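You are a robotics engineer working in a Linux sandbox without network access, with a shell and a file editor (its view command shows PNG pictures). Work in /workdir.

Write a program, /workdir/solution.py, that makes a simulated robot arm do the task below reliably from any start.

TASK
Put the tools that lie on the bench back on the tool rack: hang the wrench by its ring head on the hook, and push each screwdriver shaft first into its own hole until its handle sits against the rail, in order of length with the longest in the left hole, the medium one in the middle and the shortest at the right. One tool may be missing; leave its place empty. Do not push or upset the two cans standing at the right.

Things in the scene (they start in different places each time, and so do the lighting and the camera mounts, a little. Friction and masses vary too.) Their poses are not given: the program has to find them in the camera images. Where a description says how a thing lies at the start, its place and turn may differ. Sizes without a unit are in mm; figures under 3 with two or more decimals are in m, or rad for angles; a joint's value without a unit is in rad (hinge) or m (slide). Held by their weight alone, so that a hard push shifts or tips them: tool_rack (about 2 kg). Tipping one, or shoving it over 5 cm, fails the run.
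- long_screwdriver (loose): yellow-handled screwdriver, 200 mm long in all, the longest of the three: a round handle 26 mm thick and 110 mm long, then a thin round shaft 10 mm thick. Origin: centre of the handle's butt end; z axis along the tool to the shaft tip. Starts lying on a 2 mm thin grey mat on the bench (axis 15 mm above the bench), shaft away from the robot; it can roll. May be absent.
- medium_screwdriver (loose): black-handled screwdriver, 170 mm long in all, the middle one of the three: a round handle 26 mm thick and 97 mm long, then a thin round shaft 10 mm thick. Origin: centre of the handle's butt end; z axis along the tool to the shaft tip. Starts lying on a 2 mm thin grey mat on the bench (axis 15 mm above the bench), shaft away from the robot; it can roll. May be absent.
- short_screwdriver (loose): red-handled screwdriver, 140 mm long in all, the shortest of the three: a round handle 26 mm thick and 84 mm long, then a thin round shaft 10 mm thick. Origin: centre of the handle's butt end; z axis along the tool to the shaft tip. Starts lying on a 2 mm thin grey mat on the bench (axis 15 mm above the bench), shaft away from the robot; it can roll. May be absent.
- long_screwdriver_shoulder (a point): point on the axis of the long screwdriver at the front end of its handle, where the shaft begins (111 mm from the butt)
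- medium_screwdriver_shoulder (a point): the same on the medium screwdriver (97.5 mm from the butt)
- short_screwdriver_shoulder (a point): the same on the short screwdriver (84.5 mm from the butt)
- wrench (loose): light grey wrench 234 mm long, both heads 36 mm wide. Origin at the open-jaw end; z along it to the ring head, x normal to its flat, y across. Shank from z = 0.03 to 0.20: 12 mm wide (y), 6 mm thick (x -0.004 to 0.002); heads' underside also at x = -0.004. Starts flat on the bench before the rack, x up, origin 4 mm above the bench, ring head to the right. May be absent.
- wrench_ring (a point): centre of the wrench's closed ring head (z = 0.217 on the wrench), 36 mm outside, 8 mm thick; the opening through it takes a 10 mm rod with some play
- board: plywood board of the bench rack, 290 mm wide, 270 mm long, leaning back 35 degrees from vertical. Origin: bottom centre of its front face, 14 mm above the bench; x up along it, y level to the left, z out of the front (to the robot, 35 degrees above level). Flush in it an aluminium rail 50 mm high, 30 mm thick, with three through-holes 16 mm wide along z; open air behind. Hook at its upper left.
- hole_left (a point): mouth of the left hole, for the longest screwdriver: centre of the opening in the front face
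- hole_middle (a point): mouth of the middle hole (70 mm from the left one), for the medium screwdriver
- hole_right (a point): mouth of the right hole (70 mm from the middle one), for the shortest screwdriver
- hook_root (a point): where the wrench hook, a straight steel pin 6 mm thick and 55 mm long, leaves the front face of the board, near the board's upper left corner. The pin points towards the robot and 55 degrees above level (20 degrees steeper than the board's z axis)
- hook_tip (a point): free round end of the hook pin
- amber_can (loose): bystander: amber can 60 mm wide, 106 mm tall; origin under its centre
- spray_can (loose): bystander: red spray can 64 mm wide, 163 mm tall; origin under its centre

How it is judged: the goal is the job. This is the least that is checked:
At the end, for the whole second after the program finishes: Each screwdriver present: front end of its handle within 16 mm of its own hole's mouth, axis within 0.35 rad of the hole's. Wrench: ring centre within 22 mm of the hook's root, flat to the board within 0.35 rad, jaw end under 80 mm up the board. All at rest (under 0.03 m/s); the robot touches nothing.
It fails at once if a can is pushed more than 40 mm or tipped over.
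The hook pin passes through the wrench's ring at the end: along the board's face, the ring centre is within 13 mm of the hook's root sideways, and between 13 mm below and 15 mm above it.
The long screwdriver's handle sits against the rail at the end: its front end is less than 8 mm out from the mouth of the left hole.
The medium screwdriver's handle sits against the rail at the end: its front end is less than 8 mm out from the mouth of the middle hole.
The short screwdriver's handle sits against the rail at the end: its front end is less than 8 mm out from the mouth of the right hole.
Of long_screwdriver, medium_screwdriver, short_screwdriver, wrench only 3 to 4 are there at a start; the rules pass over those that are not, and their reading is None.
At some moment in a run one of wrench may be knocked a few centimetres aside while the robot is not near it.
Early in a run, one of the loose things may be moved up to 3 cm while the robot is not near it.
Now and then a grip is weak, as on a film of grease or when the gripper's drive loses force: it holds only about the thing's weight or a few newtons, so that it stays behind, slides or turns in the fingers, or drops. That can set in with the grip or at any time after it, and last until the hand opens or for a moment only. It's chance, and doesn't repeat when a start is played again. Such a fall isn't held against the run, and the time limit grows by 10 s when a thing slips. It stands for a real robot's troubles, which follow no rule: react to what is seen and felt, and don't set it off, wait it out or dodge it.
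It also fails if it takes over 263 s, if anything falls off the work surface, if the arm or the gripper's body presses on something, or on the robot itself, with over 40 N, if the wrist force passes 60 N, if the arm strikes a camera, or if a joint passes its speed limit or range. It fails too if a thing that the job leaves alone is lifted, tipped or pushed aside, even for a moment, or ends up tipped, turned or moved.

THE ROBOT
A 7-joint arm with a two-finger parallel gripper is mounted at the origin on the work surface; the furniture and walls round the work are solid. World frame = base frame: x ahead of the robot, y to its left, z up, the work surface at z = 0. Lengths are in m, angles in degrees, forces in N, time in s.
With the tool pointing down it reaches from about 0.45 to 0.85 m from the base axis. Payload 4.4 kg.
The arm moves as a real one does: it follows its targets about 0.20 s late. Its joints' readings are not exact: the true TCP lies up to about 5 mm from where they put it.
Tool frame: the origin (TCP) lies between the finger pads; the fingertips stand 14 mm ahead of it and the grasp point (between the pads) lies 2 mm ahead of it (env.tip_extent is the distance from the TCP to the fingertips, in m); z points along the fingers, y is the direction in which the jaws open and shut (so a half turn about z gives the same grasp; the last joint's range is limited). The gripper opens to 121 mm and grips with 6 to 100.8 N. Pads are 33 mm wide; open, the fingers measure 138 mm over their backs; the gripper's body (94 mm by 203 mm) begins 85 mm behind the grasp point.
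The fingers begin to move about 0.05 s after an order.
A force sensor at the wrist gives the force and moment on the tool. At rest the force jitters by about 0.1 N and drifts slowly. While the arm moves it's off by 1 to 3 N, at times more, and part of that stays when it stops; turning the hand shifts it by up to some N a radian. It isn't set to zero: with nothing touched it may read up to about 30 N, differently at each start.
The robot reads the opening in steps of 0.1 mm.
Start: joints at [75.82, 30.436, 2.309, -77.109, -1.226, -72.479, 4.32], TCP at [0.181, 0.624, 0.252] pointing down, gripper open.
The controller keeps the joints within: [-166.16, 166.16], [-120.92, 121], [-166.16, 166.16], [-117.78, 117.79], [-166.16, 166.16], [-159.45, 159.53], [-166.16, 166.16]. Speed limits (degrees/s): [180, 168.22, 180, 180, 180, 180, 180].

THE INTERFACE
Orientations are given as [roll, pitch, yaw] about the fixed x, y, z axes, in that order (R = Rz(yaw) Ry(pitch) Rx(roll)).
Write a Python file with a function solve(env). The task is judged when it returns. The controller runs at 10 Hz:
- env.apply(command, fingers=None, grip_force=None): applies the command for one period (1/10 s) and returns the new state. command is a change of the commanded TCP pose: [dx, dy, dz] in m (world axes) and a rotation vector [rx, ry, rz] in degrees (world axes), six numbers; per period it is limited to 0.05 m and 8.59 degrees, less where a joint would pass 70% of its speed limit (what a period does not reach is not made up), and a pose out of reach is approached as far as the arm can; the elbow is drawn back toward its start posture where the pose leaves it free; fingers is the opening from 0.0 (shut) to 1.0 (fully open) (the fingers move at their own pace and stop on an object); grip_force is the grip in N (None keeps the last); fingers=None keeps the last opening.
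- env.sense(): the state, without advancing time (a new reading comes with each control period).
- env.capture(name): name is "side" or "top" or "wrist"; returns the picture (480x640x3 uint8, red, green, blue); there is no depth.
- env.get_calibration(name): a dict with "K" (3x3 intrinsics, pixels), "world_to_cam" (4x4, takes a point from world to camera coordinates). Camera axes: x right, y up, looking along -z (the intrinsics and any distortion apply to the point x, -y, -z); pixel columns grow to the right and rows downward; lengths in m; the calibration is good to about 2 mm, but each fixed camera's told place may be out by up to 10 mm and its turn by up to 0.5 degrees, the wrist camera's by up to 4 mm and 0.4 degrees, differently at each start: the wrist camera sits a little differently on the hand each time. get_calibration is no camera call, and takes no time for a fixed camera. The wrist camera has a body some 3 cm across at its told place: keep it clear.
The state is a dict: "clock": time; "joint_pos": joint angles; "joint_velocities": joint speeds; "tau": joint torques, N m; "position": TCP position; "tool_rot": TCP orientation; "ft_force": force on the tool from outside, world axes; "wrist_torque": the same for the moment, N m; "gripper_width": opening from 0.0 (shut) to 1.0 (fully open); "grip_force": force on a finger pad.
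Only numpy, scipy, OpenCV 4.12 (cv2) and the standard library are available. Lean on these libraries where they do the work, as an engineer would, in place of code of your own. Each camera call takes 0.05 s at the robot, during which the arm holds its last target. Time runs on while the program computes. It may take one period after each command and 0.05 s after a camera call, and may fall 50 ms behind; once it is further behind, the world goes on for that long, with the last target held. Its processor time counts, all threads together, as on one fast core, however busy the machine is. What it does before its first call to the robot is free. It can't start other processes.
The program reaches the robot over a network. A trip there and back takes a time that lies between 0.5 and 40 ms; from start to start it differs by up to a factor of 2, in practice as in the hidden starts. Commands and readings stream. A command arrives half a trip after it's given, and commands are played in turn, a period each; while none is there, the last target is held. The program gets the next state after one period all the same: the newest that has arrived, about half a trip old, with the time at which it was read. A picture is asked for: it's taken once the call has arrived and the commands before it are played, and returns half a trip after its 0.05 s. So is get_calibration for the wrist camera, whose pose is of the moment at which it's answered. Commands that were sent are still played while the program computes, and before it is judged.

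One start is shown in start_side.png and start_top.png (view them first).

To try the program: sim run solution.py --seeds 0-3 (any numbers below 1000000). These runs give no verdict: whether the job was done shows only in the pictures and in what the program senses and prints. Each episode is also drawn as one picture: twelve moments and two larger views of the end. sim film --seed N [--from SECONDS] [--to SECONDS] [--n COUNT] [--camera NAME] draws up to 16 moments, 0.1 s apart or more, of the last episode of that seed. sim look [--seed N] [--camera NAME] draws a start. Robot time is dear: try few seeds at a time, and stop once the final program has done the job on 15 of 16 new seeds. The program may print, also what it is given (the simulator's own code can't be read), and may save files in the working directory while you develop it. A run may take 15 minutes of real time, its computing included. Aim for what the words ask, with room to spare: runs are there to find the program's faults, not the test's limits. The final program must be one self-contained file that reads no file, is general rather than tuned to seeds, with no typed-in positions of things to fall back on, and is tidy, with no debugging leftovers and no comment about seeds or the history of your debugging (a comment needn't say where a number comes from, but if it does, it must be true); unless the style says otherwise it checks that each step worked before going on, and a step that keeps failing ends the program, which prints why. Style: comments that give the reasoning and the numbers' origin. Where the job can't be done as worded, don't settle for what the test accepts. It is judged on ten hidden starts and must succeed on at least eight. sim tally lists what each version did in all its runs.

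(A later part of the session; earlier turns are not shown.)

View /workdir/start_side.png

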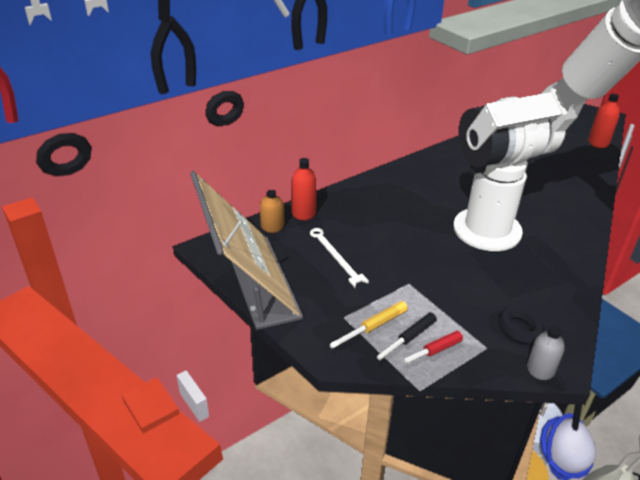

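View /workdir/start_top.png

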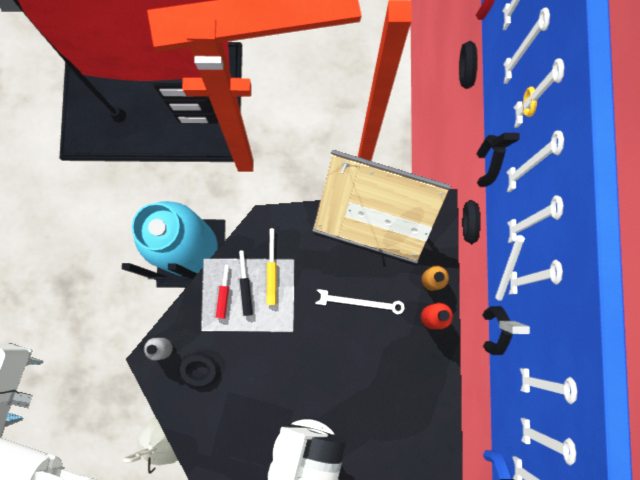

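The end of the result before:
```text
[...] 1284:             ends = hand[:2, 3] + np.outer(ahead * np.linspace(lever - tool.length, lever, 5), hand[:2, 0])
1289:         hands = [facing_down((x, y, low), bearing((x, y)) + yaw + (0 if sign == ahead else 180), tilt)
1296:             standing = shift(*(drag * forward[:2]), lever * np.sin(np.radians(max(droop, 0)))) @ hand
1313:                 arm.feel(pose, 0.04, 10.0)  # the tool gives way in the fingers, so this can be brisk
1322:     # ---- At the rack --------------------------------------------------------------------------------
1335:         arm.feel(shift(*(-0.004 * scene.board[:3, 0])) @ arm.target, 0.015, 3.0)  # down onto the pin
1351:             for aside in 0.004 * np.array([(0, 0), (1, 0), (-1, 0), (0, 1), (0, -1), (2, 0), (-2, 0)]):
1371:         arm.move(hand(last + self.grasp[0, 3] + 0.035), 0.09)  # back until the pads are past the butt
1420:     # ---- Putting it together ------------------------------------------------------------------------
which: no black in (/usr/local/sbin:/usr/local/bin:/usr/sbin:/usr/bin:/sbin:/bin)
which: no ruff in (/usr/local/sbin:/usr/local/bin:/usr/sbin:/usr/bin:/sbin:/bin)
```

```bash
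cd /workdir && wc -l solution.py && sed -n 1,520p solution.py
```

```bash
cd /workdir && sed -n 520,1020p solution.py
```

```bash
cd /workdir && sed -n 1020,1600p solution.py
```

```text
1497 solution.py
"""Hang the wrench on the rack's hook and push the screwdrivers into their holes.

1. The top camera finds the rack, the cans and the tools to within a centimetre or two.
2. A 10 mm shaft has 3 mm of room in a 16 mm hole, less than the errors of the joint readings
   (5 mm) and of the wrist camera's mount (4 mm). So the wrist camera looks at the rack from
   several sides, and one fit gives the rack's pose, the mount and the joint offsets together.
3. Each tool is measured from close by, gripped in a way that leaves the hand room both on the
   bench and at the rack, and put in its place under a force guard.
4. Any grip may turn out weak, so the tool is checked in the hand on the way. One that has
   shifted is laid down and gripped afresh; one that has dropped is looked for again.
5. A tool counts as put away only when the wrist camera has seen it in its place.

Units are m, s, N and degrees. Poses are 4x4 matrices. A tool's frame has x along it, from butt
to tip or from jaw to ring, and z down as it lies, like the frame of a hand that grips it from
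above. "Given" marks numbers from the task description; "measured" marks those taken from
pictures and readings of this robot and rack.
"""
from dataclasses import dataclass
from itertools import product

import cv2
import numpy as np
from scipy.ndimage import map_coordinates
from scipy.optimize import least_squares
from scipy.spatial import ConvexHull
from scipy.spatial.distance import cdist
from scipy.spatial.transform import Rotation

# ---- Robot ------------------------------------------------------------------------------------
PERIOD = 0.1
# Offset and axis of each joint; measured (they reproduce the reported TCP to 0.03 mm).
LINKS = [((0, 0, 0.287), (0, 0, 1)), ((0, 0.0826, 0), (0, 1, 0)), ((0, 0, 0.521), (0, 0, 1)),
         ((0, -0.0704, 0), (0, -1, 0)), ((0, 0, 0.400), (0, 0, 1)),
         ((0, -0.0504, 0), (0, -1, 0)), ((0, 0, 0.3618), (0, 0, 1))]
SHOULDER, HAND_LENGTH = np.array(LINKS[0][0]), LINKS[6][0][2]
# Shoulder-to-wrist distances, measured: below the first the elbow is at its stop and the arm can
# only come closer by swinging it sideways, which is slow; it got no closer than 0.396.
FOLD_SLOW, FOLD_MIN = 0.49, 0.415
FULL_OPENING, PAD_HALF_WIDTH, FINGERTIP = 0.121, 0.0165, 0.014  # given
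MAX_TILT = 41.5  # a hand tilted further from the base straightens the wrist into a singularity
FIRM_GRIP, LIGHT_GRIP = 80.0, 30.0  # in the light grip a tool is still held, but can be turned
# The arm is stiff (some 20 N/mm, measured) and late: whatever may meet the bench, or a tool that
# lies on it, must do so slowly to stay well under the wrist's 60 N.
TOUCH_SPEED, WARY_SPEED = 0.005, 0.012

# ---- Rack, in the board's frame (x up along it, y to the left, z out of its face) ----------------
BOARD_FOOT, BOARD_SLOPE, BOARD_LENGTH, BOARD_HALF_WIDTH = 0.014, 55.0, 0.270, 0.145  # given
# The layout on the board is measured in rectified wrist pictures; the pitch of the holes and the
# length and slant of the pin are given.
HOLE_X, HOLE_MIDDLE_Y, HOLE_PITCH, HOLE_DEPTH = 0.105, -0.035, 0.070, 0.030
HOOK_ROOT, HOOK_LENGTH = np.array([0.245, 0.105, 0.0]), 0.055
HOOK_AXIS = np.array([np.sin(np.radians(20)), 0.0, np.cos(np.radians(20))])
# Where bare plywood ends in a picture (from, to, direction away from the wood); measured. These
# edges stand in for the holes themselves, which are barely visible on the bright rail.
WOOD_EDGES = [((0.010, 0.1423), (0.235, 0.1423), (0, 1)),
              ((0.140, -0.1423), (0.255, -0.1423), (0, -1)),
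              ((0.010, -0.1423), (0.070, -0.1423), (0, -1)),
              ((0.0795, -0.135), (0.0795, 0.065), (1, 0)),
              ((0.1311, -0.135), (0.1311, 0.065), (-1, 0)),
              ((0.085, 0.0731), (0.125, 0.0731), (0, -1)),
              ((0.2614, -0.135), (0.2614, 0.135), (1, 0)),
              ((0.0007, -0.135), (0.0007, 0.135), (-1, 0))]

# ---- Planning ---------------------------------------------------------------------------------
AMPLE_ROOM, LEAST_ROOM = 0.020, 0.007  # clearance beyond which more is worth nothing; least used
# Things hang on the wall at the bench's right edge. Most stand out by under 40 mm; a tyre next to
# the rack stands out 80 mm, from a height of 0.28 up (measured). The gripper's body comes near it.
WALL_CLUTTER, TYRE_DEPTH, TYRE_BOTTOM = 0.040, 0.080, 0.28
# Let go, a screwdriver sags by up to 11 degrees (6 mm of play in a 30 mm bore). Putting it in
# with half of that leaves play on both sides and leans the hand away from the board.
FULL_SAG, SAG = 11.0, 5.5
# Hand poses (ahead of the rack's foot, left, height, yaw, tilt, roll) from which the wrist camera
# sees the whole board, and the racked handles side-on.
HOOK_VIEW, RAIL_VIEW = (0.0, 0.03, 0.25, 0, 15, 0), (-0.06, -0.03, 0.22, 0, -14, 0)
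RING = 0.217  # from the wrench's jaw end to the centre of its ring; given
ATTEMPTS = 8  # per tool; laying it down for a better grip and pushing it home count as one each
LAST_START = 255.0  # of the 263 s allowed, this leaves just enough for the briefest step, a push


@dataclass(frozen=True)
class Tool:
    name: str
    length: float
    height: float  # of its axis above the surface it lies on
    width: float  # where it is gripped
    handle: float = 0.0  # from butt to shoulder
    colour: str = "steel"
    hole_y: float = 0.0


WRENCH = Tool("wrench", 0.234, 0.004, 0.012)
LONG = Tool("long screwdriver", 0.200, 0.013, 0.026, 0.111, "yellow", HOLE_MIDDLE_Y + HOLE_PITCH)
MEDIUM = Tool("medium screwdriver", 0.170, 0.013, 0.026, 0.0975, "black", HOLE_MIDDLE_Y)
SHORT = Tool("short screwdriver", 0.140, 0.013, 0.026, 0.0845, "red", HOLE_MIDDLE_Y - HOLE_PITCH)
# The wrench goes first: it hangs flat, whereas racked handles would be in the hand's way.
TOOLS = (WRENCH, LONG, SHORT, MEDIUM)
# In a picture the most distinctive tools are sought first, the others among what is left.
SEARCH_ORDER = (LONG, SHORT, WRENCH, MEDIUM)


class StepFailed(Exception):
    """A step did not work; the message says how that showed."""


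# ================================================================================================
# Geometry
# ================================================================================================
def shift(x=0.0, y=0.0, z=0.0):
    pose = np.eye(4)
    pose[:3, 3] = x, y, z
    return pose


def rigid(offset, rotation_vector):
    """Pose from an offset and a rotation vector in radians."""
    pose = shift(*offset)
    pose[:3, :3] = cv2.Rodrigues(np.array(rotation_vector, float))[0]
    return pose


def turn(axis, angle):
    return rigid((0, 0, 0), np.radians(angle) * np.eye(3)["xyz".index(axis)])


def inverse(pose):
    return np.linalg.inv(pose)


def transform(pose, points):
    return np.asarray(points) @ pose[:3, :3].T + pose[:3, 3]


DOWN, HALF_TURN = turn("x", 180), turn("z", 180)


def facing_down(position, yaw, tilt=0.0, roll=0.0):
    """Pose with z down and x along yaw; positive tilt raises x, positive roll leans right."""
    return shift(*position) @ turn("z", yaw) @ DOWN @ turn("y", tilt) @ turn("x", roll)


def bearing(vector):
    return np.degrees(np.arctan2(vector[1], vector[0]))


def twist(pose):
    """Yaw of a hand relative to the line from the base to it: about minus the last joint."""
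    return (bearing(pose[:3, 0]) - bearing(pose[:3, 3]) + 180) % 360 - 180


def coordinates(pose):
    """Inverse of facing_down. The yaw is unwrapped so that the last joint takes the open way."""
    return np.r_[pose[:3, 3], bearing(pose[:3, 3]) + twist(pose),
                 np.degrees([np.arcsin(pose[2, 0]), np.arctan2(-pose[2, 1], -pose[2, 2])])]


def line(start, goal, fractions):
    a, b = coordinates(start), coordinates(goal)
    return [facing_down(c[:3], *c[3:]) for c in a + np.outer(fractions, b - a)]


def difference(start, goal):
    """The command that leads from one pose to another."""
    rotation = Rotation.from_matrix(goal[:3, :3] @ start[:3, :3].T)
    return np.r_[goal[:3, 3] - start[:3, 3], rotation.as_rotvec(degrees=True)]


def forward_kinematics(joints):
    pose = np.eye(4)
    for (offset, axis), angle in zip(LINKS, np.radians(joints)):
        pose = pose @ rigid(offset, np.multiply(axis, angle))
    return pose @ HALF_TURN


def fold(hand):
    return np.linalg.norm(hand[:3, 3] - HAND_LENGTH * hand[:3, 2] - SHOULDER)


def reachable(hand):
    # Of the last joint's +-166 degrees, a swung elbow uses up some 50 on one side (measured).
    return FOLD_MIN < fold(hand) < 0.88 and -160 < twist(hand) < 112


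def board_pose(x, y, yaw):
    return shift(x, y, BOARD_FOOT) @ turn("z", yaw) @ turn("y", -BOARD_SLOPE)


def grid(*axes):
    return np.stack(np.meshgrid(*axes, indexing="ij"), -1).reshape(-1, len(axes))


def climb(score, start, steps, rounds):
    """Maximise a vectorised score on ever finer grids; its many small bumps trap local solvers."""
    pattern = grid(*[np.linspace(-2 * s, 2 * s, 5) if s else [0.0] for s in steps])
    best = np.array(start, float)
    for k in range(rounds):
        trials = best + pattern * 0.6 ** k
        scores = score(trials)
        best = trials[scores.argmax()]
    return best, scores.max()


# ================================================================================================
# Pictures
# ================================================================================================
def ramp(value, zero, one):
    return np.clip((value - zero) / (one - zero), 0, 1)


def sample(image, pixels):
    return map_coordinates(image, [pixels[..., 1], pixels[..., 0]], order=1, mode="nearest")


class View:
    """A picture with the pose of the camera that took it."""

    def __init__(self, image, intrinsics, camera, joints=None):
        self.rgb = cv2.split(image.astype(np.float32))
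        self.intrinsics, self.camera, self.joints = np.asarray(intrinsics), camera, joints
        self.unhidden = np.pad(np.ones(np.subtract(image.shape[:2], 8), np.float32), 4)
        self.layers = {}

    def project(self, points):
        """Pixels of world points, and the pixels per metre there."""
        local = transform(inverse(self.camera), points)
        scale = self.intrinsics[0, 0] / np.maximum(-local[..., 2:], 1e-3)
        return local[..., :2] * (1, -1) * scale + self.intrinsics[:2, 2], scale

    def on_level(self, pixels, height):
        """World points at a given height that are seen at the pixels."""
        xy = (np.asarray(pixels) - self.intrinsics[:2, 2]) * (1, -1) / self.intrinsics[0, 0]
        rays = xy @ self.camera[:3, :2].T - self.camera[:3, 2]
        return self.camera[:3, 3] + rays * (height - self.camera[2, 3]) / rays[..., 2:]

    def hide(self, points, margin):
        """Leave the outline of these points, and a margin in pixels, out of all measurements."""
        hull = cv2.convexHull(self.project(points)[0].round().astype(np.int32))
        cv2.fillConvexPoly(self.unhidden, hull, 0)
        cv2.polylines(self.unhidden, [hull], True, 0, 2 * margin)

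    def shows(self, name, points):
        pixels = self.project(points)[0]
        return sample(self.layer(name), pixels) * sample(self.unhidden, pixels) > 0.4

    def layer(self, name):
        """An image that is about 1 higher on the named material than around it.

        Ratios and logarithms make shadows cancel. The levels lie between measured colours: the
        yellowness of the yellow handle is 0.5 or more, that of the plywood about 0.3.
        """
        if name not in self.layers:
            r, g, b = self.rgb
            high, low = np.maximum(np.maximum(r, g), b), np.minimum(np.minimum(r, g), b)
            self.layers[name] = {
                "wood": lambda: (np.minimum(r, g) - b) / 50,
                "yellow": lambda: ramp((np.minimum(r, g) - b) / (high + 10), 0.3, 0.52),
                "red": lambda: ramp((r - np.maximum(g, b)) / (high + 10), 0.2, 0.6),
                "steel": lambda: np.log(low + 40) / 0.5 - 0.5 * np.clip(self.layer("wood"), 0, 1),
                "black": lambda: -np.log(high + 40) / 0.5,
                "bright": lambda: ramp(low, 65, 95) * ramp(low / (high + 1), 0.7, 0.82),
                "dark": lambda: ramp(high, 122, 97),
            }[name]()
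        return self.layers[name]


def largest_patch(mask):
    count, labels, stats, _ = cv2.connectedComponentsWithStats(mask.astype(np.uint8))
    if count < 2:
        raise StepFailed("the top camera does not show the bench and the rack")
    return (labels == 1 + stats[1:, cv2.CC_STAT_AREA].argmax()).astype(np.uint8)


def disc(radius):
    return cv2.getStructuringElement(cv2.MORPH_ELLIPSE, (2 * radius + 1,) * 2)


# ---- The rack -------------------------------------------------------------------------------------
EDGE_POINTS = np.vstack([np.linspace((*a, 0), (*b, 0), 24) for a, b, _ in WOOD_EDGES])
EDGE_NORMALS = np.repeat([(*n, 0) for _, _, n in WOOD_EDGES], 24, axis=0)


def find_wood_edges(view, board, reach):
    """Seek the wood's edges within reach pixels: model points, their pixels, image normals."""
    def pixels(offset):
        return view.project(transform(board, EDGE_POINTS + 1e-3 * offset))[0]

    expected = pixels(0)
    normals = (pixels(np.cross(EDGE_NORMALS, (0, 0, 1))) - expected)[:, ::-1] * (1, -1)
    normals /= np.linalg.norm(normals, axis=1, keepdims=True)
    normals *= np.sign(np.sum(normals * (pixels(EDGE_NORMALS) - expected), axis=1, keepdims=True))
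    offsets = np.arange(-reach - 3, reach + 3.1, 0.5)
    probes = expected[:, None] + offsets[:, None] * normals[:, None]
    profiles = sample(view.layer("wood"), probes)
    steepest = (profiles[:, 4:-8] - profiles[:, 8:-4]).argmax(axis=1) + 6
    window = np.take_along_axis(profiles, steepest[:, None] + np.arange(-5, 6), axis=1)
    inside, outside = window[:, :1], window[:, -1:]
    # The share of wood in the window places the edge to a fraction of a pixel.
    share = np.clip((window - outside) / np.maximum(inside - outside, 1e-3), 0, 1).sum(axis=1)
    found = expected + (offsets[steepest] + 0.5 * (share - 5.5))[:, None] * normals
    good = ((inside - outside > 0.3) & (outside < 0.45 * inside))[:, 0]
    good &= sample(view.unhidden, expected) * sample(view.unhidden, found) > 0.99
    return EDGE_POINTS[good], found[good], normals[good]


def edge_errors(view, board, edges):
    points, found, normals = edges
    return np.sum((view.project(transform(board, points))[0] - found) * normals, axis=1)


def fit_rack(view, guess, reaches):
    """The rack's (x, y, yaw) from one picture; its height and lean are given."""
    for reach in reaches:
        edges = find_wood_edges(view, board_pose(*guess), reach)
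        if len(edges[0]) < 40:
            raise StepFailed("too little of the rack is visible")
        fit = least_squares(lambda x: edge_errors(view, board_pose(*x), edges), guess,
                            loss="soft_l1", f_scale=0.5, x_scale=(0.003, 0.003, 1), max_nfev=12)
        guess = fit.x
    if np.median(np.abs(fit.fun)) > 2.5:
        raise StepFailed("the rack's outline does not fit the picture")
    return guess


def find_rack(view):
    """The rack in the top picture, starting from the largest patch of wood colour."""
    wood = (view.layer("wood") > 0.5) & (view.layer("yellow") < 0.6) & (view.layer("red") < 0.1)
    within_reach = cv2.convexHull(view.project(grid((0.4, 0.9), (-0.5, 0.3), (0, 0.25)))[0].astype(np.int32))
    wood = wood * cv2.fillConvexPoly(np.zeros(wood.shape, np.uint8), within_reach, 1)
    patch = largest_patch(cv2.morphologyEx(wood, cv2.MORPH_OPEN, disc(2)))
    half = BOARD_LENGTH / 2
    middle = transform(board_pose(0, 0, 0), (half, 0, 0))
    corners = view.on_level(cv2.boxPoints(cv2.minAreaRect(cv2.findNonZero(patch))), middle[2])
    yaw = (bearing(corners[1] - corners[0]) + 60) % 90 - 60  # of the four sides, the robot's
    foot = corners.mean(axis=0) - half * board_pose(0, 0, yaw)[:3, 0]
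    return fit_rack(view, (foot[0], foot[1], yaw), (12, 6, 3))


# ---- The tools ------------------------------------------------------------------------------------
def sides(start, end, radius, sign=1):
    """Two groups of probes, left and right. A probe is (x, y, normal x, normal y, bulge)."""
    return [[(x, side * radius, 0, side * sign, 0) for x in np.linspace(start, end, 8)]
            for side in (-1, 1)]


def face(x, ys, sign, radius=0.0):
    """Probes on an end face. Seen at a slant, a round one bulges out by part of its radius."""
    return [[(x, y, sign, 0, sign * np.sqrt(max(radius ** 2 - y ** 2, 0))) for y in ys]]


def outline(tool, start=0.0):
    """A tool's outline in parts: weight, contrast layer, layer that must fill it, probes.

    Handle or shank are probed from start onwards, as the fingers may cover what lies behind.
    """
    if tool is WRENCH:  # the ring's opening is measured: 9 mm in radius
        return [(0.35, "steel", "bright", sides(np.clip(start, 0.04, 0.16), 0.19, 0.006)),
                (0.15, "steel", None, sides(0.012, 0.022, 0.018)),
                (0.10, "steel", None, sides(RING - 0.002, RING + 0.002, 0.018)),
                (0.15, "steel", None, sides(RING - 0.002, RING + 0.002, 0.009, -1)),
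                (0.09, "steel", None, face(RING + 0.018, (-0.002, 0.002), 1)),
                (0.08, "steel", None, face(RING + 0.009, (-0.002, 0.002), -1)),
                (0.08, "steel", None, face(RING - 0.009, (-0.002, 0.002), 1))]
    fill = "dark" if tool.colour == "black" else tool.colour
    start = np.clip(start, 0.006, tool.handle - 0.02)
    return [(0.35, tool.colour, fill, sides(start, tool.handle - 0.005, 0.013)),
            (0.35, "steel", "bright", sides(tool.handle + 0.008, tool.length - 0.005, 0.005)),
            (0.08, tool.colour, None, face(0, (-0.006, 0, 0.006), -1, 0.013)),
            (0.12, tool.colour, None, face(tool.handle, (-0.009, -0.002, 0.002, 0.009), 1, 0.011)),
            (0.10, "steel", None, face(tool.length, (-0.001, 0.001), 1, 0.005))]


def racked_outline(tool):
    """The same on the rack, where the shafts are hidden."""
    if tool is WRENCH:
        return outline(tool)
    _, layer, fill, probes = outline(tool)[0]
    # The shoulder end counts most: it has the light board behind it, the butt the black bench.
    return [(0.25, layer, fill, probes),
            (0.30, layer, None, sides(tool.handle - 0.025, tool.handle - 0.002, 0.013)),
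            (0.15, layer, None, face(0, (-0.006, 0, 0.006), -1, 0.013)),
            (0.30, layer, None, face(tool.handle, (-0.006, 0, 0.006), 1, 0.013))]


def match(view, parts, origins, axes, slack=1.5):
    """Score, up to 1, of each (origin, axis) as the place of a tool with this outline.

    It is the contrast between slack pixels inside and outside the outline, times how well the
    worst part is filled with its material. Of left and right the weaker counts, so that the
    border of some larger thing scores nothing.
    """
    origins, axes = np.broadcast_arrays(np.atleast_2d(origins), np.atleast_2d(axes))
    along = view.project(origins + 0.1 * axes)[0] - view.project(origins)[0]
    along = (along / (np.linalg.norm(along, axis=1, keepdims=True) + 1e-9))[:, None, None]
    across = along[..., ::-1] * (1, -1)
    origins, axes = origins[:, None, None], axes[:, None, None]
    total, filled = 0.0, 1.0
    for weight, layer, fill, probes in parts:
        x, y, normal_x, normal_y, bulge = np.split(np.array(probes), 5, axis=-1)
        centres = origins + x * axes
        pixels, scale = view.project(centres)
        rays = centres - view.camera[:3, 3]
        slant = np.abs(np.sum(rays * axes, -1) / np.linalg.norm(rays, axis=-1))[..., None]
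        pixels = pixels + scale * (y * across + bulge * slant * along)
        step = slack * (normal_x * along + normal_y * across)
        seen = sample(view.unhidden, pixels)
        image = view.layer(layer)
        contrast = np.tanh(1.5 * (sample(image, pixels - step) - sample(image, pixels + step)))
        enough = np.maximum(seen.sum(axis=2), 0.7 * seen.shape[2])  # a glimpse proves little
        total = total + weight * (np.sum(contrast * seen, axis=2) / enough).min(axis=1)
        if fill:
            inside = sample(view.layer(fill), pixels - 0.7 * scale * y * across)
            share = (np.sum(inside * seen, (1, 2)) + 0.25) / (seen.sum((1, 2)) + 0.5)
            filled = np.minimum(filled, share)
    return total * filled


def resting(tool, places, board):
    """Origins and axes of a tool at rest with its middle over the places (x, y, yaw).

    It lies flat, unless one end would then be inside the board: after a fall it may lean on it.
    """
    yaw = np.radians(places[:, 2])
    level = np.c_[np.cos(yaw), np.sin(yaw), 0 * yaw]
    middles = np.c_[places[:, :2], np.full(len(yaw), tool.height)]
    _, left, out = transform(inverse(board), middles).T
    _, leftwards, outwards = (level @ board[:3, :3]).T
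    # Pitched by p, the nearer end is out - b cos p + a sin p from the face; it touches at 4 mm.
    a, b = tool.length * board[2, 2], tool.length / 2 * np.abs(outwards)
    pitch = np.arctan2(b, a) + np.arcsin(np.clip((0.004 - out) / np.hypot(a, b), -1, 1))
    nearer = -np.sign(outwards)
    abreast = np.abs(left + nearer * leftwards * np.cos(pitch) * tool.length / 2) < BOARD_HALF_WIDTH
    pitch = np.clip(pitch, 0, np.radians(BOARD_SLOPE)) * abreast
    axes = np.c_[level[:, :2] * np.cos(pitch)[:, None], nearer * np.sin(pitch)]
    middles[:, 2] += tool.length / 2 * np.sin(pitch)
    return middles - axes * tool.length / 2, axes


def material_tests(tool):
    """Places along a tool and the layer that must be set there: a cheap way to weed out tries."""
    if tool is WRENCH:
        return [(x, "bright") for x in (0.02, 0.19, 0.07, 0.15, 0.11)]
    fill = outline(tool)[0][2]
    return [(tool.handle + 0.010, "bright"), (tool.handle - 0.008, fill), (0.01, fill),
            (tool.handle / 2, fill), (tool.handle + 0.025, "bright"), (tool.handle + 0.04, "bright")]


def places_on_bench(view, tool):
    """Shank, shafts and handles are thin stripes: every direction through every such pixel."""
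    scale = view.intrinsics[0, 0] / view.camera[2, 3]
    stride = max(1, round(0.003 * scale))
    # Layer, filling, greatest width, least contrast, and a place on the tool inside that stripe.
    # A shaft may vanish against the mat and a handle against the bench, but never both at once.
    stripes = [("steel", "bright", 0.02, 0.2, 0.12 if tool is WRENCH else tool.length - 0.012)]
    if tool is not WRENCH:
        stripes.append((tool.colour, outline(tool)[0][2], 0.04, 0.7, tool.handle / 2))
    points, along = [], []
    for layer, fill, width, contrast, x in stripes:
        thin = cv2.morphologyEx(view.layer(layer), cv2.MORPH_TOPHAT,
                                np.ones((int(width * scale) | 1,) * 2, np.uint8))
        mask = (thin > contrast) & (view.layer(fill) * view.unhidden > 0.5)
        seen = view.on_level(np.argwhere(mask[::stride, ::stride])[:, ::-1] * stride, tool.height)
        points.append(seen[np.linalg.norm(seen[:, :2], axis=1) < 0.85])
        along.append(np.full((len(points[-1]), 1), x))
    points, along, places = np.vstack(points), np.vstack(along), []
    for yaw in np.arange(0, 360, 3.0):
        axis = turn("z", yaw)[:3, 0]
        origins = points - along * axis
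        for x, layer in material_tests(tool)[:3]:
            origins = origins[view.shows(layer, origins + x * axis)]
        places.append(np.c_[(origins + axis * tool.length / 2)[:, :2], np.full(len(origins), yaw)])
    return np.vstack(places)


def places_at_board(board):
    """Every direction from every place from which a tool can reach the board to lean on it."""
    facing = shift(*board[:2, 3]) @ turn("z", bearing(board[:3, 0]))
    places = grid(np.arange(-0.11, 0.06, 0.006), np.arange(-0.18, 0.18, 0.004), np.arange(0, 360, 4))
    return transform(facing, places)


def find_lying(view, tool, board, allowed, leaning=False):
    """Pose of a tool at rest with its middle where allowed(points) is true, or None."""
    def score(places, slack=1.5):
        return match(view, outline(tool), *resting(tool, places, board), slack)

    places = places_on_bench(view, tool)
    if leaning:
        places = np.vstack([places, places_at_board(board)])
    places = places[allowed(places * (1, 1, 0))]
    origins, axes = resting(tool, places, board)
    for x, layer in material_tests(tool):
        points = origins + x * axes
        _, left, out = transform(inverse(board), points).T
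        keep = view.shows(layer, points) & ((out > -0.002) | (np.abs(left) > BOARD_HALF_WIDTH))
        places, origins, axes = places[keep], origins[keep], axes[keep]
    if not len(places):
        return None
    places = places[::len(places) // 12000 + 1]  # bounds the computing time
    coarse = score(places, max(1.5, 0.003 * view.intrinsics[0, 0] / view.camera[2, 3]))
    best, quality = max((climb(score, start, (0.002, 0.002, 1.0), 4)
                         for start in places[np.argsort(coarse)[-3:]]), key=lambda fit: fit[1])
    # A black handle on the bench, or a shaft on the mat, leaves only the other half of the score.
    if quality < (0.45 if tool is WRENCH else 0.36):
        return None
    (origin,), (axis,) = resting(tool, best[None], board)
    return facing_down(origin, best[2], np.degrees(np.arcsin(axis[2])))


def find_racked(view, tool, board):
    """How far a tool on the rack is out from its seat (0 for the wrench); None if it is not there."""
    def score(trials):
        if tool is WRENCH:  # ring below the root, ring left of it, swing
            below, left, swing = trials.T
            axes = np.c_[np.cos(np.radians(swing)), np.sin(np.radians(swing)), 0 * swing]
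            origins = HOOK_ROOT + np.c_[-below, left, 0.005 + 0 * left] - RING * axes
        else:  # shoulder out from the rail, then sag and swing about the middle of the bore
            out, sag, swing = trials.T
            axes = np.c_[np.tan(np.radians(sag)), np.tan(np.radians(swing)), -1 + 0 * out]
            axes /= np.linalg.norm(axes, axis=1, keepdims=True)
            bore = np.array([HOLE_X, tool.hole_y, -HOLE_DEPTH / 2])
            origins = bore - (HOLE_DEPTH / 2 + out + tool.handle)[:, None] * axes
```

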